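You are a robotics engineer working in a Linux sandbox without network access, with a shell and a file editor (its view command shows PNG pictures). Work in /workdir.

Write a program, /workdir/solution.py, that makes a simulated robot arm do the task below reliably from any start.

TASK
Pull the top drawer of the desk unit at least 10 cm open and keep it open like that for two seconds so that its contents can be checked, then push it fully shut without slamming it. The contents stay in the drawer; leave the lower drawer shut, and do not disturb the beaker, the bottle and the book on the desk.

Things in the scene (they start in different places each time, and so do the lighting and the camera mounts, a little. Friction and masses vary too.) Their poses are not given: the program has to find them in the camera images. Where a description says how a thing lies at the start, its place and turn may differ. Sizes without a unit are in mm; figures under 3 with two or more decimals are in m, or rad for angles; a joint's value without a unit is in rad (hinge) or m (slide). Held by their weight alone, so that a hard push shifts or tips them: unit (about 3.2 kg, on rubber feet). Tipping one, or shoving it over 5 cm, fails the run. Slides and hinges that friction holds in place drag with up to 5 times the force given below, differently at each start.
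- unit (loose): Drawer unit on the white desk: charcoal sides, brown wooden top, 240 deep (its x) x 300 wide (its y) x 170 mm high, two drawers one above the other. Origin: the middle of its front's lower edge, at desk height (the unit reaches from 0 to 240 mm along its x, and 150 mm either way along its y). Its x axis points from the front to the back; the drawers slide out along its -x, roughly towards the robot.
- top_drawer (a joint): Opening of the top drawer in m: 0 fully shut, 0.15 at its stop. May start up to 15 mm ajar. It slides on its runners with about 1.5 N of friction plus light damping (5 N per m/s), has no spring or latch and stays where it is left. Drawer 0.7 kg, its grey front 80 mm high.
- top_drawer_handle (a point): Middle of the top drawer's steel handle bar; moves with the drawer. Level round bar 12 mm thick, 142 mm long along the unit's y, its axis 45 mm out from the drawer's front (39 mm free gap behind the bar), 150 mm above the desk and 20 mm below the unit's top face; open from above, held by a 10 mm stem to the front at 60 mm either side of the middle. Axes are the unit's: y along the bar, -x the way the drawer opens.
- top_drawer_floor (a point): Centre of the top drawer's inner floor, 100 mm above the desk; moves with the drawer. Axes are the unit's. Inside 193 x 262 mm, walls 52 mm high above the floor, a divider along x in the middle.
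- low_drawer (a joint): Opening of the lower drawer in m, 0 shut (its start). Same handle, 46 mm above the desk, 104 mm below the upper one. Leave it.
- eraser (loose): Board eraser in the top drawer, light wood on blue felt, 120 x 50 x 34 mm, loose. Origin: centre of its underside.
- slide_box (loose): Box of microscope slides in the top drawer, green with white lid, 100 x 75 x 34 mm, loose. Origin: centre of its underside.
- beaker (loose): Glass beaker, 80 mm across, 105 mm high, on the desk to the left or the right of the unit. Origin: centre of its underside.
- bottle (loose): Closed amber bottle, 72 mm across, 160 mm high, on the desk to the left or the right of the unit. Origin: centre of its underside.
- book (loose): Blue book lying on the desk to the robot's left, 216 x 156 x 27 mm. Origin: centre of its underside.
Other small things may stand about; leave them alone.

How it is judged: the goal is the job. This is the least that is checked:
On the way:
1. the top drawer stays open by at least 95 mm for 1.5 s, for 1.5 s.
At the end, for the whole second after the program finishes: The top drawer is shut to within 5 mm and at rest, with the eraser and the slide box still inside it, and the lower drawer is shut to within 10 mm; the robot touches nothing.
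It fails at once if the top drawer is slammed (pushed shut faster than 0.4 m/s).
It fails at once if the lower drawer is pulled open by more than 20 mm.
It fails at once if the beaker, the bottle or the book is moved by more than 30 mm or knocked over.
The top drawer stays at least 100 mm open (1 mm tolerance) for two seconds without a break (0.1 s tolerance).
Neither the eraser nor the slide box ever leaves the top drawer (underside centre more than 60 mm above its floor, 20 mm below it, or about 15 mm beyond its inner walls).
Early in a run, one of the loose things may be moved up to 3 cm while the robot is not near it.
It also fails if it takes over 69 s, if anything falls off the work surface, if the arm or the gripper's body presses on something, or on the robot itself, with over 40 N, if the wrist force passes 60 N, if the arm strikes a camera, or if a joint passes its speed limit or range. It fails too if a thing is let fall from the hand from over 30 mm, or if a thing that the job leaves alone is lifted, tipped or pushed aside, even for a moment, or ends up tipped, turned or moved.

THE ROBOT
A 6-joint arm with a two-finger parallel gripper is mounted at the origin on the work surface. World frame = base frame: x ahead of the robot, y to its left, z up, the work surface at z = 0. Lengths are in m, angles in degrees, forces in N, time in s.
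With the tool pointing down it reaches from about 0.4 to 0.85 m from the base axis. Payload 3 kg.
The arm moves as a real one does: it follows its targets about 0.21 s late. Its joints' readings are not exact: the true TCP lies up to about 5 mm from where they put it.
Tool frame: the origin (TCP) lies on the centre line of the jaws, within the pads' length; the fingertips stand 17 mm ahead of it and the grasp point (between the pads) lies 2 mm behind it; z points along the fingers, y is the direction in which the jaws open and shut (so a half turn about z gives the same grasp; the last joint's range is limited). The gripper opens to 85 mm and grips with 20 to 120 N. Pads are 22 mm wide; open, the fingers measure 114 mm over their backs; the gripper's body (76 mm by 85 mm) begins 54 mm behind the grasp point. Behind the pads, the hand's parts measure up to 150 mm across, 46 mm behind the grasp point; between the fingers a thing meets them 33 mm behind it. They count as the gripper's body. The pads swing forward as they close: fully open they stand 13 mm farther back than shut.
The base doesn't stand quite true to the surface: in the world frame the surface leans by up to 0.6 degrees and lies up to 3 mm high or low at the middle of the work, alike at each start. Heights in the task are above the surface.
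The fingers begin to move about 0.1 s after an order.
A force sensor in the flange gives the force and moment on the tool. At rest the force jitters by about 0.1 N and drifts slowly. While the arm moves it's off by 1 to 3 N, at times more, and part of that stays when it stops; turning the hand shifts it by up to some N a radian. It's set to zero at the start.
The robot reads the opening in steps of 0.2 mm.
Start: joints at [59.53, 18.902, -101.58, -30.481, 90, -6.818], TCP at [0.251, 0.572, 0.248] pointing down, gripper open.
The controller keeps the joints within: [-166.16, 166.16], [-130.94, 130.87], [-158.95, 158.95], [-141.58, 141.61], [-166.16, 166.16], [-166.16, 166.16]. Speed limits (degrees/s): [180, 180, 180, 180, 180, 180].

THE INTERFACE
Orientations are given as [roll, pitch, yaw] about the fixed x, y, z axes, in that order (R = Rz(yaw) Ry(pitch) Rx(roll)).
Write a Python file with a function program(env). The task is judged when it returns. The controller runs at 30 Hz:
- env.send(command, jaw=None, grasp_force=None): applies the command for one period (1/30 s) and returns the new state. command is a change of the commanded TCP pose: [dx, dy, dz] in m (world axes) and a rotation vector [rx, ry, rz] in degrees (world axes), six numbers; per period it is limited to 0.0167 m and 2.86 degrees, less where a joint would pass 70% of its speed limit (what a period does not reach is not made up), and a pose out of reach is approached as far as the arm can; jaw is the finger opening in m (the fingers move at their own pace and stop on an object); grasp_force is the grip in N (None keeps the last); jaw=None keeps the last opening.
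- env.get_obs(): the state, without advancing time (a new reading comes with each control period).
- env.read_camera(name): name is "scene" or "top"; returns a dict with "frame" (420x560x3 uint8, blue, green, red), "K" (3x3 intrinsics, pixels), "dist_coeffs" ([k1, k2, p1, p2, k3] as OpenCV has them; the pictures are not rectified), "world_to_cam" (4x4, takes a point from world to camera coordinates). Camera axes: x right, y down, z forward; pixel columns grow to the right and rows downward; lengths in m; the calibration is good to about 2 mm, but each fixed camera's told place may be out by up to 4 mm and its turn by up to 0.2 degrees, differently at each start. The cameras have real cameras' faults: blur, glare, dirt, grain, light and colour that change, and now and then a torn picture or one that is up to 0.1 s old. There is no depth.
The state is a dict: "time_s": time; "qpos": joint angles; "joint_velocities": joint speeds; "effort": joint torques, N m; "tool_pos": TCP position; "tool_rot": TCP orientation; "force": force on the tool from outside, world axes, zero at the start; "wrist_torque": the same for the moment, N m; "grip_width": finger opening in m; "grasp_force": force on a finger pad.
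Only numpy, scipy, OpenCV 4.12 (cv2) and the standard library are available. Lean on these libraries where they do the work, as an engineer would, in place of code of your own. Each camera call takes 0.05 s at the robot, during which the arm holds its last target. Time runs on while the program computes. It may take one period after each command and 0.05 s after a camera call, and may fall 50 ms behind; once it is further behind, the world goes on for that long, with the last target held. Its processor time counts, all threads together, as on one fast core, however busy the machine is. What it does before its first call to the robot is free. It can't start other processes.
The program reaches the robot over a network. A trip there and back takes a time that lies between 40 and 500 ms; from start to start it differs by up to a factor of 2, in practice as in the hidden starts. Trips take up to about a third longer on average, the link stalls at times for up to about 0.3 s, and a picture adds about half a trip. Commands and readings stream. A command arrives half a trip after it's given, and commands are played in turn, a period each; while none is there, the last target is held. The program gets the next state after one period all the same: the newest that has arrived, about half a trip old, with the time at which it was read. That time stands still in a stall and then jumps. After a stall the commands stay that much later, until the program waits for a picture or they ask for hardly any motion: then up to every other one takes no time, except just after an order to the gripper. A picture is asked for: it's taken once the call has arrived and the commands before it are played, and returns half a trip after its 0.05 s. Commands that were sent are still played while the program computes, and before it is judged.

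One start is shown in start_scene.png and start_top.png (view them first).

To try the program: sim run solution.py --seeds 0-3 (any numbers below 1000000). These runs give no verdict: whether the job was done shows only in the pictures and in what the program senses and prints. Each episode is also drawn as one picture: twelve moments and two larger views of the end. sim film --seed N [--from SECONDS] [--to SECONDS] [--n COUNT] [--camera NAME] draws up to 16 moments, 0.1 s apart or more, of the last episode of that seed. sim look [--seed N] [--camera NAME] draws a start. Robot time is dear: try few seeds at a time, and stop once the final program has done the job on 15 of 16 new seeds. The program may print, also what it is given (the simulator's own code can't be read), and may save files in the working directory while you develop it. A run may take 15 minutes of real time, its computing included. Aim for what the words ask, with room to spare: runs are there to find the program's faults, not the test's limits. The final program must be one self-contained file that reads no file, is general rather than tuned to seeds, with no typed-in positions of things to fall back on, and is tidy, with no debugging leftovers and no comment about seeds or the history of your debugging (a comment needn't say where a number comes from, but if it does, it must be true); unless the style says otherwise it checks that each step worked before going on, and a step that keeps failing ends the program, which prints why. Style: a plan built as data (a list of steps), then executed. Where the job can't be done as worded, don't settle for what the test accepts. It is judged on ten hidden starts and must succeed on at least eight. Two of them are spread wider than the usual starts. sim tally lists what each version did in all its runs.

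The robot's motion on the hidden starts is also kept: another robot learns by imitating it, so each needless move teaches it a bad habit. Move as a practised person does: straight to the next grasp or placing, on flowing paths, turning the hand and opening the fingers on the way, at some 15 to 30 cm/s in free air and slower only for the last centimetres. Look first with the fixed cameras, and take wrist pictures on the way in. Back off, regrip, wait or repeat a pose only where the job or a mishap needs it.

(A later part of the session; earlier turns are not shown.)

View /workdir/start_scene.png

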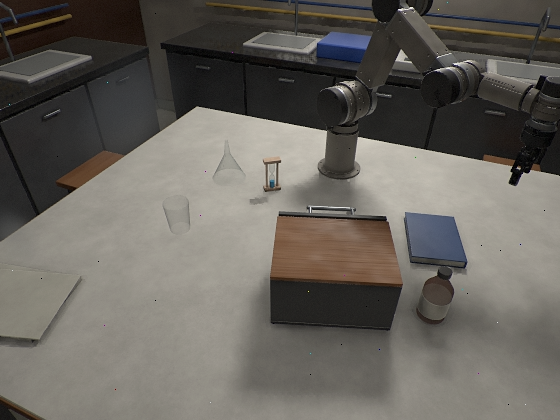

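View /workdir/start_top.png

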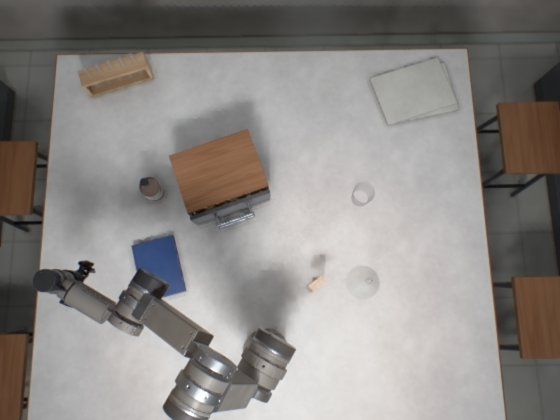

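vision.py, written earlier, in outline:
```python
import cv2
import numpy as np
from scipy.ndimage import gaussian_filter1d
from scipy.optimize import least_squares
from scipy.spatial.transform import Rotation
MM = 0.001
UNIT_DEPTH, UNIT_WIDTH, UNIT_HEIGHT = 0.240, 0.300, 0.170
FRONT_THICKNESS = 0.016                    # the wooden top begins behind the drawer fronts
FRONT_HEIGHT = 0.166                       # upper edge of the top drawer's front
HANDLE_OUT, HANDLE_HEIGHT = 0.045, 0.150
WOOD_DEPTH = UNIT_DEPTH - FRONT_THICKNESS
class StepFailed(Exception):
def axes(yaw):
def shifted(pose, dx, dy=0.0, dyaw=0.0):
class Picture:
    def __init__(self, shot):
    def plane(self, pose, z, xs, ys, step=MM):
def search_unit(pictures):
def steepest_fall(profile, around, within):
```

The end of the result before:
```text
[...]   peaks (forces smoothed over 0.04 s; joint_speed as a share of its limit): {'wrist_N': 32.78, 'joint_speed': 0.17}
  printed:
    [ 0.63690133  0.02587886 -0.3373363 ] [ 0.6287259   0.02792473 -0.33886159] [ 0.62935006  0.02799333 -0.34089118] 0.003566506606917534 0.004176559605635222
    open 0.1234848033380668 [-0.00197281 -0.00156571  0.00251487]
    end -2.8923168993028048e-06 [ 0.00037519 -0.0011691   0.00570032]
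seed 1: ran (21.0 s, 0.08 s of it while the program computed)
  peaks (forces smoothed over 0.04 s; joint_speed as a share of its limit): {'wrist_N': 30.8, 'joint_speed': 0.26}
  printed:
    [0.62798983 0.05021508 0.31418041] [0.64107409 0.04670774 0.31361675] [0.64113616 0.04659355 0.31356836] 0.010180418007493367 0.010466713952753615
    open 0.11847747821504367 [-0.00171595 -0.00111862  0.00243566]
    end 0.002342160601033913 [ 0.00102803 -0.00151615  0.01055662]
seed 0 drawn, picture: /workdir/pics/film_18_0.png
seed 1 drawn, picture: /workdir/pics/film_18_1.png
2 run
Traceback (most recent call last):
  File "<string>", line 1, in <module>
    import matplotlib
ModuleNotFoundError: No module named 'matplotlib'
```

View /workdir/pics/film_18_0.png

```bash
cd /workdir; cat > a1.py <<'E'
from vision import *
import pickle,glob,sys
np.set_printoptions(precision=1,suppress=True,linewidth=200)
rows=[]
for f in sorted(glob.glob('data/e_*.pkl'))[-2:]:
    d=pickle.load(open(f,'rb'));ex,ey=axes(d['pose'][2]);M=np.array([ex,ey,[0,0,1]]);o=np.array([*d['pose'][:2],0])
    mk={i:n for n,i in d['marks']};print(f)
    for i,(s,c) in enumerate(d['log']):
        if i in mk:print(mk[i])
        if i%(4 if i>105 else 12)==0:print('%.2f'%s['time_s'],M@(c-o)*1e3,M@(s['tool_pos']-o)*1e3,M@s['force'],'%.1f %.0f'%(s['grip_width']*1e3,s['grasp_force']),s['tool_rot'])
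    r=[]
    for n,s,c in d['pics'][2:]:
        if n=='top':continue
        u=c['K']@(c['world_to_cam']@[*(o-ex*.07)[:2],.18,1])[:3];u=(u[:2]/u[2]).astype(int)
        r.append(cv2.resize(c['frame'][u[1]-70:u[1]+70,u[0]-70:u[0]+70],None,fx=3.2,fy=3.2,interpolation=cv2.INTER_CUBIC))
    rows.append(np.hstack(r))
cv2.imwrite('pics/r.png',np.vstack(rows))
E
python3 a1.py
```

View /workdir/pics/r.png

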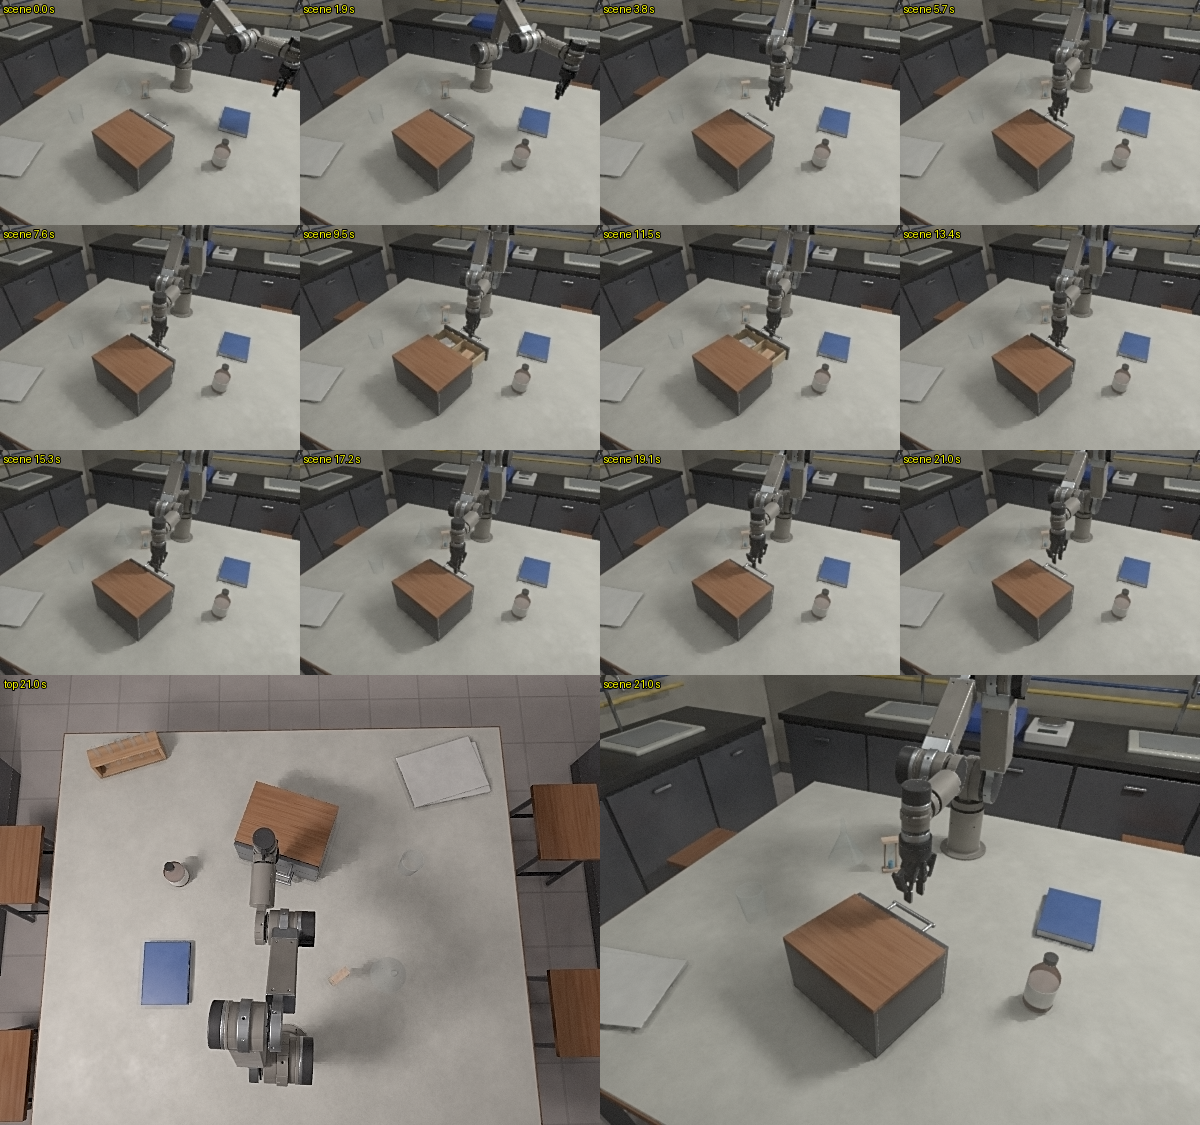

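```text
data/e_1799214579905066132.pkl
travel
0.64 [-541.4  387.7  247.7] [-541.5  387.8  247.7] [-0.1 -0.   0.2] 85.3 0 [-180.     0.1   66.4]
1.03 [-521.9  372.3  246.4] [-541.5  387.8  247.7] [0.1 0.1 0.1] 65.1 0 [-180.     0.1   66.4]
1.44 [-474.9  335.1  243.3] [-519.8  370.7  246.5] [-0.3 -0.2 -0.3] 41.9 0 [-180.     0.1   66.6]
1.85 [-408.4  282.4  238.8] [-470.3  332.2  243.6] [ 0.1  0.7 -0.6] 41.9 0 [-180.   -0.   67.]
2.25 [-330.5  220.7  233.6] [-403.2  279.4  239.2] [-0.5  0.4  0.8] 41.9 0 [180.   -0.   67.5]
2.65 [-249.2  156.4  228.2] [-325.3  217.9  234. ] [-0.4  0.4 -0.1] 41.9 0 [180.   -0.   68.2]
3.05 [-172.6   95.8  223.1] [-244.5  153.9  231.5] [-0.3 -0.7  0.8] 41.9 0 [179.7  -0.2  68.9]
3.45 [-108.8   45.3  218.8] [-172.1   92.   223.8] [-1.4  0.1  1.1] 41.9 0 [180.   -0.   69.6]
3.84 [-65.8  11.2 215.9] [-110.6   43.5  220.4] [-1.   0.2  0.1] 41.9 0 [179.9  -0.   70.1]
down
4.55 [-51.6   0.  214.9] [-52.9   1.2 215.8] [-0.9  0.6  0.1] 41.9 0 [179.9  -0.   70.6]
4.67 [-51.5   0.  211.6] [-51.9   0.4 215.6] [-1.5  0.1 -0.4] 41.9 0 [180.   -0.   70.6]
4.82 [-51.5   0.  204.8] [-51.6   0.4 215.5] [-1.3  0.1 -0.1] 41.9 0 [180.   -0.1  70.6]
4.94 [-51.4   0.1 195.7] [-51.7   0.3 214.2] [-1.   0.4  0.5] 41.9 0 [-179.9   -0.    70.6]
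5.08 [-51.3   0.1 185.2] [-49.8   0.8 212. ] [-0.1  0.1  1.4] 41.9 0 [179.9  -0.1  70.6]
5.21 [-51.2   0.2 174.5] [-50.    0.7 205.1] [-0.6 -0.7  0. ] 41.9 0 [179.9  -0.1  70.6]
5.35 [-51.1   0.2 164.5] [-50.6   0.6 194.6] [-0.8  0.3  1.4] 41.9 0 [180.   -0.1  70.6]
5.48 [-51.1   0.2 156.4] [-50.8   0.5 184. ] [-0.9 -0.5  0.3] 41.9 0 [180.   -0.1  70.6]
5.62 [-51.    0.3 151.3] [-50.9   0.5 173.5] [-1.6  0.1  0.7] 41.9 0 [180.   -0.1  70.6]
5.74 [-51.    0.3 150. ] [-50.9   0.5 164.6] [-0.3 -0.1  1.1] 41.9 0 [-180.    -0.1   70.6]
5.88 [-51.    0.3 150. ] [-50.9   0.5 156.8] [-0.4 -0.6  0.8] 41.9 0 [-180.    -0.1   70.6]
6.02 [-51.    0.3 150. ] [-50.9   0.4 152.6] [-1.2  0.4  0.2] 41.9 0 [-180.    -0.1   70.6]
6.14 [-51.    0.3 150. ] [-50.9   0.5 151.2] [-1.1  0.2  0.2] 41.9 0 [180.   -0.1  70.6]
grip
6.59 [-51.    0.3 150. ] [-50.9   0.5 150.6] [-0.8  0.4  0. ] 41.9 0 [180.   -0.1  70.6]
6.72 [-51.    0.3 150. ] [-50.9   0.4 150.6] [-0.5  0.2  0.3] 41.9 0 [180.   -0.1  70.6]
6.86 [-51.    0.3 150. ] [-50.9   0.5 150.6] [-1.1  0.1  0. ] 32.4 0 [180.   -0.1  70.6]
6.98 [-51.    0.3 150. ] [-50.6   0.4 150.9] [5.1 3.6 1.1] 13.9 3 [179.9  -0.1  70.6]
7.12 [-51.    0.3 150. ] [-50.6   0.5 150.9] [-1.8 -0.5  6.5] 11.2 21 [179.9  -0.1  70.6]
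7.26 [-51.    0.3 150. ] [-50.6   0.5 150.9] [-2.1 -0.6  6.5] 11.2 21 [179.9  -0.1  70.6]
7.38 [-51.    0.3 150. ] [-50.6   0.5 150.9] [-1.4 -0.2  6.4] 11.2 21 [179.9  -0.1  70.6]
7.53 [-51.    0.3 150. ] [-50.6   0.5 150.9] [-1.9 -0.5  6.4] 11.2 21 [179.9  -0.1  70.6]
pull
7.96 [-53.6   0.3 150. ] [-50.6   0.5 150.9] [-1.9 -0.5  6.5] 11.2 21 [179.9  -0.1  70.6]
8.09 [-60.7   0.3 150. ] [-50.6   0.5 150.9] [-1.9 -0.2  6.6] 11.2 21 [179.9  -0.1  70.6]
8.22 [-71.4   0.3 150. ] [-50.9   0.4 150.7] [ 5.3  3.3 14.3] 11.2 22 [179.9  -0.1  70.6]
8.36 [-84.7   0.3 150. ] [-53.7   0.2 150.4] [ 6.4 11.1 27.3] 11.2 23 [179.8  -0.3  70.6]
8.49 [-99.6   0.3 150. ] [-61.3  -0.3 150.3] [ 6.3 18.1 25.7] 11.2 23 [179.9  -0.5  70.6]
8.62 [-115.     0.3  150. ] [-72.2  -0.6 149.8] [ 6.5 16.4 20.4] 11.2 22 [180.   -0.5  70.6]
8.74 [-130.1    0.3  150. ] [-83.8  -0.8 149.4] [ 6.7 16.2 18.5] 11.2 22 [-180.    -0.5   70.6]
8.88 [-143.9    0.3  150. ] [-99.5  -1.  148.9] [ 5.6 14.  14.3] 11.2 22 [-179.9   -0.4   70.5]
9.02 [-155.3    0.3  150. ] [-114.8   -1.1  148.6] [ 5.4 11.9 12.6] 11.2 22 [-179.8   -0.4   70.5]
9.16 [-163.4    0.3  150. ] [-130.4   -1.2  148.3] [ 6.1 10.6 10.4] 11.2 21 [-179.7   -0.4   70.5]
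9.29 [-167.3    0.3  150. ] [-143.6   -1.2  148.2] [ 6.3 10.2  8. ] 11.2 21 [-179.7   -0.4   70.5]
9.42 [-167.4    0.3  150. ] [-153.4   -1.3  148.1] [5.3 8.4 8.2] 11.2 21 [-179.7   -0.4   70.5]
9.56 [-167.4    0.3  150. ] [-160.9   -1.3  148. ] [5.3 9.1 7.2] 11.2 21 [-179.7   -0.4   70.5]
9.69 [-167.4    0.3  150. ] [-164.1   -1.3  148. ] [5.5 8.9 7. ] 11.2 21 [-179.7   -0.4   70.5]
9.82 [-167.4    0.3  150. ] [-165.1   -1.3  147.9] [5.5 9.  6.8] 11.2 21 [-179.7   -0.4   70.5]
9.96 [-167.4    0.3  150. ] [-165.5   -1.3  148. ] [5.6 8.7 7.3] 11.2 21 [-179.7   -0.4   70.5]
hold
10.65 [-167.4    0.3  150. ] [-165.6   -1.3  147.9] [5.5 9.1 7.3] 11.2 21 [-179.7   -0.4   70.5]
10.79 [-167.4    0.3  150. ] [-165.6   -1.3  148. ] [5.4 8.8 7.1] 11.2 21 [-179.7   -0.4   70.5]
10.92 [-167.4    0.3  150. ] [-165.6   -1.3  147.9] [5.5 8.9 7.2] 11.2 21 [-179.7   -0.4   70.5]
11.06 [-167.4    0.3  150. ] [-165.6   -1.3  147.9] [5.8 8.6 7.1] 11.2 21 [-179.7   -0.4   70.5]
11.18 [-167.4    0.3  150. ] [-165.6   -1.3  148. ] [5.3 8.7 7. ] 11.2 21 [-179.7   -0.4   70.5]
11.32 [-167.4    0.3  150. ] [-165.6   -1.3  148. ] [5.3 8.7 7. ] 11.2 21 [-179.7   -0.4   70.5]
11.46 [-167.4    0.3  150. ] [-165.6   -1.3  147.9] [5.8 8.9 7.4] 11.2 21 [-179.7   -0.4   70.5]
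11.58 [-167.4    0.3  150. ] [-165.6   -1.3  147.9] [5.6 8.8 7.1] 11.2 21 [-179.7   -0.4   70.5]
push
11.71 [-164.8    0.3  150. ] [-165.6   -1.3  147.9] [5.3 9.  7.4] 11.2 21 [-179.7   -0.4   70.5]
11.86 [-157.5    0.3  150. ] [-165.6   -1.3  148. ] [5.4 9.3 7.5] 11.2 21 [-179.7   -0.4   70.5]
11.98 [-146.7    0.3  150. ] [-165.6   -1.3  147.9] [5.6 9.  7.3] 11.2 21 [-179.7   -0.4   70.5]
12.12 [-133.1    0.3  150. ] [-163.6   -0.9  149. ] [-7.4 -5.7 16.5] 11.2 22 [-179.8   -0.4   70.5]
12.25 [-118.     0.3  150. ] [-156.2   -0.6  150.1] [ -8.3 -12.3  17.6] 11.2 22 [179.8  -0.2  70.5]
12.38 [-102.3    0.3  150. ] [-145.7   -0.5  150.1] [ -8.7 -14.3  18.7] 11.2 22 [179.8  -0.1  70.5]
12.53 [-86.9   0.3 150. ] [-131.3   -0.5  150.5] [ -8.8 -14.4  21.5] 11.2 22 [179.8  -0.1  70.5]
12.65 [-72.9   0.3 150. ] [-117.3   -0.5  150.5] [ -7.7 -14.8  21.1] 11.2 22 [179.8  -0.1  70.5]
12.78 [-61.3   0.3 150. ] [-101.9   -0.5  150.6] [ -8.4 -14.9  20.9] 11.2 22 [179.8  -0.1  70.5]
12.92 [-53.    0.3 150. ] [-86.9  -0.6 150.6] [ -7.5 -15.   20. ] 11.2 22 [179.7  -0.1  70.5]
13.04 [-49.1   0.3 150. ] [-74.2  -0.6 150.6] [ -6.8 -13.9  20.9] 11.2 22 [179.7  -0.1  70.5]
13.19 [-48.9   0.3 150. ] [-61.8  -0.6 150.6] [ -7.1 -12.6  20.4] 11.2 22 [179.7  -0.1  70.5]
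13.32 [-48.9   0.3 150. ] [-54.5  -0.6 150.6] [ -6.9 -12.9  20. ] 11.2 22 [179.7  -0.1  70.5]
13.46 [-48.9   0.3 150. ] [-51.2  -0.6 150.6] [ -7.7 -11.9  20.2] 11.2 22 [179.7  -0.1  70.5]
13.59 [-48.9   0.3 150. ] [-50.1  -0.6 150.6] [ -7.3 -12.2  19.9] 11.2 22 [179.7  -0.1  70.5]
creep
13.71 [-48.8   0.3 150. ] [-49.8  -0.6 150.6] [ -7.2 -12.5  20.2] 11.2 22 [179.7  -0.1  70.5]
13.85 [-48.4   0.3 150. ] [-49.7  -0.6 150.6] [ -7.2 -12.3  20. ] 11.2 22 [179.7  -0.1  70.5]
13.98 [-48.    0.3 150. ] [-49.6  -0.6 150.6] [ -7.3 -12.3  20.3] 11.2 22 [179.7  -0.1  70.5]
14.11 [-47.6   0.3 150. ] [-49.4  -0.6 150.6] [ -7.4 -12.2  20.3] 11.2 22 [179.7  -0.1  70.5]
14.26 [-47.2   0.3 150. ] [-49.   -0.6 150.6] [ -7.4 -12.4  20. ] 11.2 22 [179.7  -0.1  70.5]
14.38 [-46.8   0.3 150. ] [-48.7  -0.6 150.6] [ -7.4 -12.6  19.9] 11.2 22 [179.7  -0.1  70.5]
14.53 [-46.4   0.3 150. ] [-48.3  -0.6 150.6] [ -7.4 -12.5  20.4] 11.2 22 [179.7  -0.1  70.5]
14.65 [-46.    0.3 150. ] [-47.9  -0.6 150.6] [ -7.3 -12.6  19.9] 11.2 22 [179.7  -0.1  70.5]
14.78 [-45.6   0.3 150. ] [-47.5  -0.6 150.6] [ -7.1 -12.3  19.9] 11.2 22 [179.7  -0.1  70.5]
14.92 [-45.2   0.3 150. ] [-47.1  -0.6 150.6] [ -6.9 -12.6  19.7] 11.2 22 [179.7  -0.1  70.5]
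15.06 [-44.8   0.3 150. ] [-46.7  -0.6 150.6] [ -7.4 -11.9  19.9] 11.2 22 [179.7  -0.1  70.5]
15.19 [-44.4   0.3 150. ] [-46.3  -0.6 150.6] [ -7.3 -12.1  20.2] 11.2 22 [179.7  -0.1  70.5]
15.32 [-44.    0.3 150. ] [-45.9  -0.6 150.6] [ -7.1 -12.6  20.2] 11.2 22 [179.7  -0.1  70.5]
15.44 [-43.6   0.3 150. ] [-45.5  -0.6 150.6] [ -7.4 -12.6  20. ] 11.2 22 [179.7  -0.1  70.5]
15.59 [-43.2   0.3 150. ] [-45.1  -0.6 150.6] [ -7.3 -12.7  20.1] 11.2 22 [179.7  -0.1  70.5]
15.72 [-42.8   0.3 150. ] [-44.7  -0.6 150.6] [ -6.8 -12.2  20. ] 11.2 22 [179.7  -0.1  70.5]
15.86 [-42.4   0.3 150. ] [-44.3  -0.6 150.6] [ -7.3 -12.2  19.8] 11.2 22 [179.7  -0.1  70.5]
15.98 [-42.    0.3 150. ] [-43.9  -0.6 150.6] [ -7.3 -11.6  19.8] 11.2 22 [179.7  -0.1  70.5]
16.12 [-41.6   0.3 150. ] [-43.4  -0.6 150.7] [ -7.1 -11.8  19.6] 11.2 22 [179.7  -0.1  70.5]
16.24 [-41.2   0.3 150. ] [-43.1  -0.6 150.6] [ -7.4 -12.2  20.1] 11.2 22 [179.7  -0.1  70.5]
16.39 [-40.8   0.3 150. ] [-42.7  -0.6 150.6] [ -7.6 -12.3  20.2] 11.2 22 [179.7  -0.1  70.5]
16.51 [-40.4   0.3 150. ] [-42.3  -0.6 150.6] [ -7.4 -11.8  19.8] 11.2 22 [179.7  -0.1  70.5]
16.66 [-40.    0.3 150. ] [-41.9  -0.6 150.6] [ -7.3 -11.9  19.9] 11.2 22 [179.7  -0.1  70.5]
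16.78 [-39.6   0.3 150. ] [-41.5  -0.6 150.6] [ -7.4 -12.1  19.7] 11.2 22 [179.7  -0.1  70.5]
16.93 [-39.2   0.3 150. ] [-41.1  -0.6 150.6] [ -6.9 -12.   19.7] 11.2 22 [179.7  -0.1  70.5]
17.06 [-38.9   0.3 150. ] [-40.7  -0.6 150.7] [ -7.1 -11.9  20.2] 11.2 22 [179.7  -0.1  70.5]
17.19 [-38.9   0.3 150. ] [-40.3  -0.6 150.7] [ -7.2 -12.1  20.1] 11.2 22 [179.7  -0.1  70.5]
17.32 [-38.9   0.3 150. ] [-40.   -0.6 150.6] [ -7.3 -12.2  19.4] 11.2 22 [179.7  -0.1  70.5]
17.46 [-38.9   0.3 150. ] [-39.7  -0.6 150.6] [ -7.2 -12.2  19.7] 11.2 22 [179.7  -0.1  70.5]
release
17.59 [-38.9   0.3 150. ] [-39.6  -0.6 150.6] [ -7.1 -12.1  19.6] 11.2 22 [179.7  -0.1  70.5]
17.73 [-38.9   0.3 150. ] [-39.6  -0.6 150.6] [ -7.5 -12.4  19.4] 11.2 22 [179.7  -0.1  70.5]
17.86 [-38.9   0.3 150. ] [-40.2  -0.4 149.7] [-1.3  0.3 -1.1] 18.2 0 [179.9  -0.1  70.5]
17.99 [-38.9   0.3 150. ] [-40.5  -0.5 148.9] [-1.   0.3  0.3] 35.7 0 [-179.9   -0.    70.5]
18.12 [-38.9   0.3 150. ] [-39.5  -0.2 149.8] [-0.9  0.2  0.1] 36.1 0 [-180.    -0.1   70.5]
up
18.25 [-38.9   0.3 150.4] [-39.1  -0.1 150.1] [-1.3 -0.4 -0.1] 36.1 0 [180.   -0.1  70.6]
18.38 [-38.9   0.3 157.8] [-38.9  -0.1 150.3] [-1.1 -0.1 -0. ] 36.1 0 [180.   -0.1  70.6]
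18.51 [-38.9   0.3 172.1] [-38.8  -0.  150.4] [-1.1 -0.2  0.1] 36.1 0 [180.   -0.1  70.6]
18.65 [-38.9   0.3 189.4] [-39.5  -0.2 149.7] [-1.2  0.2 -1.7] 36.1 0 [-179.7    0.    70.6]
18.78 [-38.9   0.3 205.6] [-39.4  -0.2 158.3] [-1.   0.4  0.1] 36.1 0 [-179.6    0.    70.6]
18.93 [-38.9   0.3 217. ] [-38.8  -0.  174.4] [-0.3  0.1 -0.6] 36.1 0 [-179.8   -0.    70.6]
19.06 [-38.9   0.3 220. ] [-38.6   0.  190.5] [-1.  -0.6 -0.2] 36.1 0 [-179.8   -0.    70.6]
19.18 [-38.9   0.3 220. ] [-38.6   0.  204.1] [-1.8 -0.7  0.3] 36.1 0 [-179.8   -0.    70.6]
19.32 [-38.9   0.3 220. ] [-38.6   0.  214.6] [-0.9 -0.4 -0.6] 36.1 0 [-179.9   -0.    70.6]
data/e_1799214580487215020.pkl
travel
0.60 [-203.4  616.7  247.7] [-203.4  616.8  247.7] [-0.1 -0.1  0.1] 85.3 0 [-180.     0.1   66.4]
1.00 [-197.6  592.2  246.4] [-203.5  616.8  247.6] [0.  0.5 1.8] 62.6 0 [-180.     0.1   66.5]
1.40 [-183.7  533.   243.3] [-196.5  587.8  246.4] [ 0.8  0.7 -0.1] 41.9 0 [-180.     0.1   68.4]
1.80 [-164.   449.2  238.8] [-182.8  531.2  243.6] [0.  2.1 1.1] 41.9 0 [-180.     0.    72.1]
2.20 [-140.9  351.1  233.6] [-163.2  449.7  239.4] [ 2.5  1.7 -1.3] 41.9 0 [-180.     0.    77.6]
2.59 [-116.8  248.8  228.2] [-140.6  354.4  234.4] [ 2.3  2.8 -0.2] 41.9 0 [-180.     0.    84.1]
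3.00 [-94.1 152.4 223.1] [-116.   250.5  230.7] [ 0.9  1.9 -0.4] 41.9 0 [179.8  -0.1  91.1]
3.40 [-75.1  72.  218.8] [-97.2 155.  223.9] [2.9 1.5 0.3] 41.9 0 [-180.     0.    97.6]
3.79 [-62.4  17.9 215.9] [-78.6  76.5 220.2] [4.1 2.7 0. ] 41.9 0 [180.    0.  102.9]
down
4.53 [-58.2  -0.  214.9] [-58.8   1.9 216.1] [ 4.2  3.1 -0.1] 41.9 0 [179.9   0.  107.8]
4.65 [-58.2  -0.  211.6] [-58.3   0.6 215.8] [3.3 2.7 0.3] 41.9 0 [180.    0.  107.9]
4.80 [-58.2  -0.  204.8] [-58.2   0.1 215.5] [3.8 3.6 0.4] 41.9 0 [-180.   -0.  108.]
4.93 [-58.2  -0.  195.7] [-58.3   0.2 213.8] [3.1 3.  0.4] 41.9 0 [-179.8   -0.1  108. ]
5.07 [-58.2  -0.1 185.2] [-56.4  -0.5 212. ] [3.4 2.5 1.4] 41.9 0 [179.9  -0.  108. ]
5.19 [-58.2  -0.1 174.5] [-56.6  -0.4 205.2] [3.5 2.7 1.3] 41.9 0 [179.9  -0.  108. ]
5.33 [-58.2  -0.1 164.5] [-57.3  -0.2 194.6] [2.9 3.  0.3] 41.9 0 [180.   -0.1 108. ]
5.47 [-58.2  -0.1 156.4] [-57.5  -0.1 184. ] [3.3 3.  0.4] 41.9 0 [180.   -0.1 108. ]
5.60 [-58.2  -0.1 151.3] [-57.7  -0.1 173.5] [ 3.2  3.8 -0.1] 41.9 0 [180.   -0.1 108. ]
5.73 [-58.2  -0.1 150. ] [-57.8  -0.  164.1] [3.5 3.7 0.5] 41.9 0 [180.   -0.1 108. ]
5.87 [-58.2  -0.1 150. ] [-57.9  -0.  156.8] [3.9 2.8 0.2] 41.9 0 [180.   -0.1 108. ]
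6.00 [-58.2  -0.1 150. ] [-57.9   0.  152.6] [2.3 2.7 0.5] 41.9 0 [180.   -0.1 108. ]
6.13 [-58.2  -0.1 150. ] [-57.9   0.  151.2] [3.9 3.1 0.2] 41.9 0 [180.   -0.1 108. ]
grip
6.56 [-58.2  -0.1 150. ] [-57.9  -0.  150.6] [3.3 2.7 0.3] 41.9 0 [180.   -0.1 108. ]
6.70 [-58.2  -0.1 150. ] [-57.9   0.  150.6] [3.2 3.1 0.2] 41.9 0 [180.   -0.1 108. ]
6.83 [-58.2  -0.1 150. ] [-57.9   0.  150.6] [3.3 3.  0.1] 31.2 0 [180.   -0.1 108. ]
6.96 [-58.2  -0.1 150. ] [-57.8  -0.  150.7] [8.8 5.  0.7] 12.5 3 [180.   -0.1 108. ]
7.09 [-58.2  -0.1 150. ] [-57.8  -0.  150.7] [1.4 5.4 5.7] 11.2 21 [180.   -0.1 108. ]
7.23 [-58.2  -0.1 150. ] [-57.8  -0.  150.7] [1.4 5.3 5.7] 11.2 21 [180.   -0.1 108. ]
7.35 [-58.2  -0.1 150. ] [-57.8  -0.  150.7] [1.1 5.2 5.5] 11.2 21 [180.   -0.1 108. ]
7.50 [-58.2  -0.1 150. ] [-57.8  -0.  150.7] [1.4 5.6 5.9] 11.2 21 [180.   -0.1 108. ]
pull
7.93 [-60.6  -0.1 150. ] [-57.8  -0.  150.7] [1.5 5.6 5.8] 11.2 21 [180.   -0.1 108. ]
8.05 [-67.3  -0.1 150. ] [-57.8  -0.  150.7] [1.4 5.7 5.7] 11.2 21 [180.   -0.1 108. ]
8.20 [-77.4  -0.1 150. ] [-58.2   0.  150.5] [ 7.8  5.3 15.1] 11.2 22 [179.9  -0.1 108. ]
8.33 [-89.9  -0.1 150. ] [-60.8  -0.1 150.1] [ 8.   6.5 30.9] 11.2 23 [179.8  -0.1 108. ]
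8.46 [-104.    -0.1  150. ] [-67.6  -0.1 149.9] [ 8.   6.1 28.3] 11.2 23 [179.8  -0.1 108. ]
8.60 [-118.5   -0.1  150. ] [-78.9  -0.1 149.4] [ 7.7  6.5 23.9] 11.2 23 [179.9  -0.1 108. ]
8.73 [-132.8   -0.1  150. ] [-91.8  -0.1 149. ] [ 8.4  3.9 20.2] 11.2 22 [180.   -0.2 108. ]
8.87 [-145.8   -0.1  150. ] [-105.9   -0.1  148.6] [ 6.9  3.3 17.7] 11.2 22 [-180.    -0.2  108. ]
8.98 [-156.6   -0.1  150. ] [-118.6   -0.1  148.3] [ 7.4  2.7 15. ] 11.2 22 [-179.9   -0.2  108. ]
9.12 [-164.2   -0.1  150. ] [-133.5   -0.1  148.1] [ 7.   2.2 13.5] 11.2 22 [-179.9   -0.2  108. ]
9.26 [-167.8   -0.1  150. ] [-146.    -0.1  148. ] [ 7.5  1.3 11.6] 11.2 22 [-179.9   -0.2  108. ]
9.40 [-168.    -0.1  150. ] [-156.7   -0.1  147.9] [6.8 0.9 9.4] 11.2 22 [-179.8   -0.2  108. ]
9.53 [-168.    -0.1  150. ] [-163.3   -0.1  147.9] [6.4 0.9 9.5] 11.2 21 [-179.8   -0.3  107.9]
9.67 [-168.    -0.1  150. ] [-166.2   -0.1  147.9] [7.3 0.3 9.4] 11.2 21 [-179.8   -0.3  107.9]
9.80 [-168.    -0.1  150. ] [-167.2   -0.1  147.8] [6.6 0.4 9.9] 11.2 21 [-179.8   -0.3  107.9]
9.93 [-168.    -0.1  150. ] [-167.4   -0.1  147.8] [6.7 0.6 9.5] 11.2 21 [-179.8   -0.3  107.9]
hold
10.66 [-168.    -0.1  150. ] [-167.6   -0.1  147.8] [6.9 0.6 9.6] 11.2 21 [-179.8   -0.3  107.9]
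10.79 [-168.    -0.1  150. ] [-167.6   -0.1  147.8] [6.9 0.2 9.5] 11.2 21 [-179.8   -0.3  107.9]
10.93 [-168.    -0.1  150. ] [-167.6   -0.1  147.8] [6.8 0.2 9.4] 11.2 21 [-179.8   -0.3  107.9]
11.04 [-168.    -0.1  150. ] [-167.6   -0.1  147.8] [6.7 0.2 9.2] 11.2 21 [-179.8   -0.3  107.9]
11.18 [-168.    -0.1  150. ] [-167.6   -0.1  147.8] [6.9 0.3 9.3] 11.2 21 [-179.8   -0.3  107.9]
11.32 [-168.    -0.1  150. ] [-167.6   -0.1  147.8] [7.1 0.  9.4] 11.2 21 [-179.8   -0.3  107.9]
11.46 [-168.    -0.1  150. ] [-167.6   -0.1  147.8] [6.8 0.5 9.5] 11.2 21 [-179.8   -0.3  107.9]
11.59 [-168.    -0.1  150. ] [-167.6   -0.1  147.8] [6.7 0.1 9.4] 11.2 21 [-179.8   -0.3  107.9]
push
11.72 [-165.4   -0.1  150. ] [-167.6   -0.1  147.9] [6.8 0.3 9.5] 11.2 21 [-179.8   -0.3  107.9]
11.86 [-158.5   -0.1  150. ] [-167.6   -0.1  147.8] [6.9 0.4 9.4] 11.2 21 [-179.8   -0.3  107.9]
11.98 [-148.1   -0.1  150. ] [-167.6   -0.1  147.8] [7.1 0.2 9.1] 11.2 21 [-179.8   -0.3  107.9]
12.12 [-135.1   -0.1  150. ] [-165.5   -0.8  148.8] [-0.8 10.7 14. ] 11.2 22 [-180.    -0.2  108. ]
12.26 [-120.7   -0.1  150. ] [-157.4   -2.4  150.1] [-0.8 13.4 16. ] 11.2 22 [179.8  -0.1 107.9]
12.39 [-105.6   -0.1  150. ] [-146.8   -2.7  150.2] [-0.6 12.7 17. ] 11.2 22 [179.8  -0.1 107.9]
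12.53 [-90.8  -0.1 150. ] [-133.6   -2.9  150.5] [-1.6 14.1 20. ] 11.2 22 [179.7  -0.1 107.9]
12.66 [-77.4  -0.1 150. ] [-119.1   -2.8  150.5] [-1.2 15.2 19.9] 11.2 22 [179.7  -0.2 107.9]
12.79 [-66.3  -0.1 150. ] [-104.3   -2.6  150.5] [-1.3 16.3 19.4] 11.2 22 [179.7  -0.2 107.9]
12.93 [-58.4  -0.1 150. ] [-90.1  -2.5 150.5] [ 0.1 17.5 20. ] 11.2 22 [179.7  -0.2 107.9]
13.06 [-54.7  -0.1 150. ] [-77.4  -2.6 150.5] [-0.8 16.9 18.4] 11.2 22 [179.7  -0.3 107.9]
13.19 [-54.5  -0.1 150. ] [-67.3  -2.6 150.4] [-0.6 17.2 18.5] 11.2 22 [179.7  -0.3 108. ]
13.32 [-54.5  -0.1 150. ] [-60.6  -2.6 150.4] [ 0.6 17.3 18. ] 11.2 22 [179.7  -0.3 108. ]
13.44 [-54.5  -0.1 150. ] [-57.8  -2.5 150.4] [-0.5 16.9 18.3] 11.2 22 [179.7  -0.3 108. ]
13.59 [-54.5  -0.1 150. ] [-56.5  -2.5 150.4] [-0.  16.8 18.7] 11.2 22 [179.7  -0.3 108. ]
creep
13.72 [-54.4  -0.1 150. ] [-56.3  -2.5 150.4] [-0.2 17.4 18.2] 11.2 22 [179.7  -0.3 108. ]
13.86 [-54.   -0.1 150. ] [-56.2  -2.5 150.4] [ 0.  17.5 18. ] 11.2 22 [179.7  -0.3 108. ]
13.98 [-53.6  -0.1 150. ] [-56.1  -2.5 150.4] [-0.1 17.4 18.5] 11.2 22 [179.7  -0.3 108. ]
14.12 [-53.2  -0.1 150. ] [-55.9  -2.5 150.4] [-0.1 17.2 18.2] 11.2 22 [179.7  -0.3 108. ]
14.26 [-52.8  -0.1 150. ] [-55.6  -2.5 150.4] [-0.3 17.  18.5] 11.2 22 [179.7  -0.3 108. ]
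14.39 [-52.4  -0.1 150. ] [-55.2  -2.5 150.4] [-0.3 17.4 18.2] 11.2 22 [179.7  -0.3 108. ]
14.53 [-52.   -0.1 150. ] [-54.8  -2.5 150.4] [-0.7 17.8 18.1] 11.2 22 [179.7  -0.3 108. ]
14.65 [-51.6  -0.1 150. ] [-54.4  -2.5 150.4] [-0.4 17.3 18.4] 11.2 22 [179.7  -0.3 108. ]
14.79 [-51.2  -0.1 150. ] [-54.   -2.5 150.4] [-0.2 17.3 18.4] 11.2 22 [179.7  -0.3 108. ]
14.93 [-50.8  -0.1 150. ] [-53.6  -2.5 150.4] [-0.5 17.6 18.5] 11.2 22 [179.7  -0.3 108. ]
15.06 [-50.4  -0.1 150. ] [-53.2  -2.5 150.4] [-0.1 17.7 18.1] 11.2 22 [179.7  -0.3 108. ]
15.19 [-50.   -0.1 150. ] [-52.8  -2.5 150.4] [-0.7 17.5 18.2] 11.2 22 [179.7  -0.3 108. ]
15.32 [-49.6  -0.1 150. ] [-52.4  -2.5 150.4] [-0.3 17.6 18.1] 11.2 22 [179.7  -0.3 108. ]
15.46 [-49.2  -0.1 150. ] [-52.   -2.5 150.4] [-0.4 17.4 18.4] 11.2 22 [179.7  -0.3 108. ]
15.53 [-48.8  -0.1 150. ] [-51.7  -2.5 150.4] [-0.4 17.7 18.1] 11.2 22 [179.7  -0.3 108. ]
15.72 [-48.4  -0.1 150. ] [-51.2  -2.5 150.4] [-0.6 17.5 18.1] 11.2 22 [179.7  -0.3 108. ]
15.86 [-48.   -0.1 150. ] [-50.8  -2.5 150.4] [-0.9 18.2 18.1] 11.2 22 [179.7  -0.3 108. ]
15.98 [-47.6  -0.1 150. ] [-50.4  -2.5 150.4] [-0.8 18.1 18.2] 11.2 22 [179.7  -0.3 108. ]
16.12 [-47.2  -0.1 150. ] [-50.   -2.5 150.4] [-1.  18.  18.1] 11.2 22 [179.7  -0.3 108. ]
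16.25 [-46.8  -0.1 150. ] [-49.6  -2.5 150.4] [-0.9 18.  18.3] 11.2 22 [179.7  -0.3 108. ]
16.39 [-46.4  -0.1 150. ] [-49.2  -2.5 150.4] [-0.8 18.2 18.3] 11.2 22 [179.7  -0.3 108. ]
16.52 [-46.   -0.1 150. ] [-48.8  -2.5 150.4] [-0.8 18.2 18.1] 11.2 22 [179.7  -0.3 108. ]
16.65 [-45.6  -0.1 150. ] [-48.4  -2.5 150.4] [-0.5 18.4 18.6] 11.2 22 [179.7  -0.3 108. ]
16.79 [-45.2  -0.1 150. ] [-48.   -2.5 150.4] [-0.8 18.4 18.6] 11.2 22 [179.7  -0.3 108. ]
16.93 [-44.8  -0.1 150. ] [-47.6  -2.4 150.4] [-0.7 18.4 18.4] 11.2 22 [179.7  -0.3 108. ]
17.06 [-44.5  -0.1 150. ] [-47.2  -2.4 150.4] [-0.9 18.2 18.9] 11.2 22 [179.7  -0.3 108. ]
17.19 [-44.5  -0.1 150. ] [-46.8  -2.4 150.4] [-0.5 19.  18.3] 11.2 22 [179.7  -0.3 108. ]
17.32 [-44.5  -0.1 150. ] [-46.4  -2.4 150.4] [-0.7 18.7 18.3] 11.2 22 [179.7  -0.3 108. ]
17.46 [-44.5  -0.1 150. ] [-46.2  -2.4 150.4] [-0.3 18.5 18.7] 11.2 22 [179.7  -0.3 108. ]
release
17.57 [-44.5  -0.1 150. ] [-46.1  -2.4 150.4] [-0.7 18.7 18.4] 11.2 22 [179.7  -0.3 108. ]
17.73 [-44.5  -0.1 150. ] [-46.1  -2.4 150.4] [-0.5 18.9 18.5] 11.2 22 [179.7  -0.3 108. ]
17.86 [-44.5  -0.1 150. ] [-46.6  -2.6 149.4] [4.1 3.4 0.1] 19.5 0 [179.8  -0.3 107.9]
17.98 [-44.5  -0.1 150. ] [-46.7  -2.6 149. ] [ 3.   3.  -0.2] 35.7 0 [179.9  -0.3 107.8]
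18.12 [-44.5  -0.1 150. ] [-45.5  -1.7 149.8] [3.4 2.4 0.2] 36.1 0 [180.   -0.2 107.9]
up
18.25 [-44.5  -0.1 150.4] [-44.9  -0.7 150.2] [3.6 2.1 0.4] 36.1 0 [180.   -0.1 107.9]
18.39 [-44.5  -0.1 157.8] [-44.5  -0.2 150.4] [ 3.5  2.2 -0.2] 36.1 0 [180.   -0.1 108. ]
18.51 [-44.5  -0.1 172.1] [-44.4  -0.  150.4] [2.9 2.4 0.1] 36.1 0 [180.   -0.1 108. ]
18.65 [-44.5  -0.1 189.4] [-45.2   0.4 149.8] [ 3.6  2.7 -1.2] 36.1 0 [-179.6   -0.2  108. ]
18.79 [-44.5  -0.1 205.6] [-44.9   0.2 160.1] [ 3.3  3.4 -0.3] 36.1 0 [-179.7   -0.2  108. ]
18.93 [-44.5  -0.1 217. ] [-44.4   0.  175.4] [ 3.7  3.  -0.2] 36.1 0 [-179.8   -0.2  108. ]
19.06 [-44.5  -0.1 220. ] [-44.3  -0.  191.4] [ 3.   2.7 -1. ] 36.1 0 [-179.8   -0.1  108. ]
19.18 [-44.5  -0.1 220. ] [-44.2  -0.1 204.9] [ 2.5  2.8 -0.3] 36.1 0 [-179.8   -0.1  108. ]
19.32 [-44.5  -0.1 220. ] [-44.2  -0.1 214.9] [ 3.4  2.3 -0.3] 36.1 0 [-179.9   -0.1  108. ]
```

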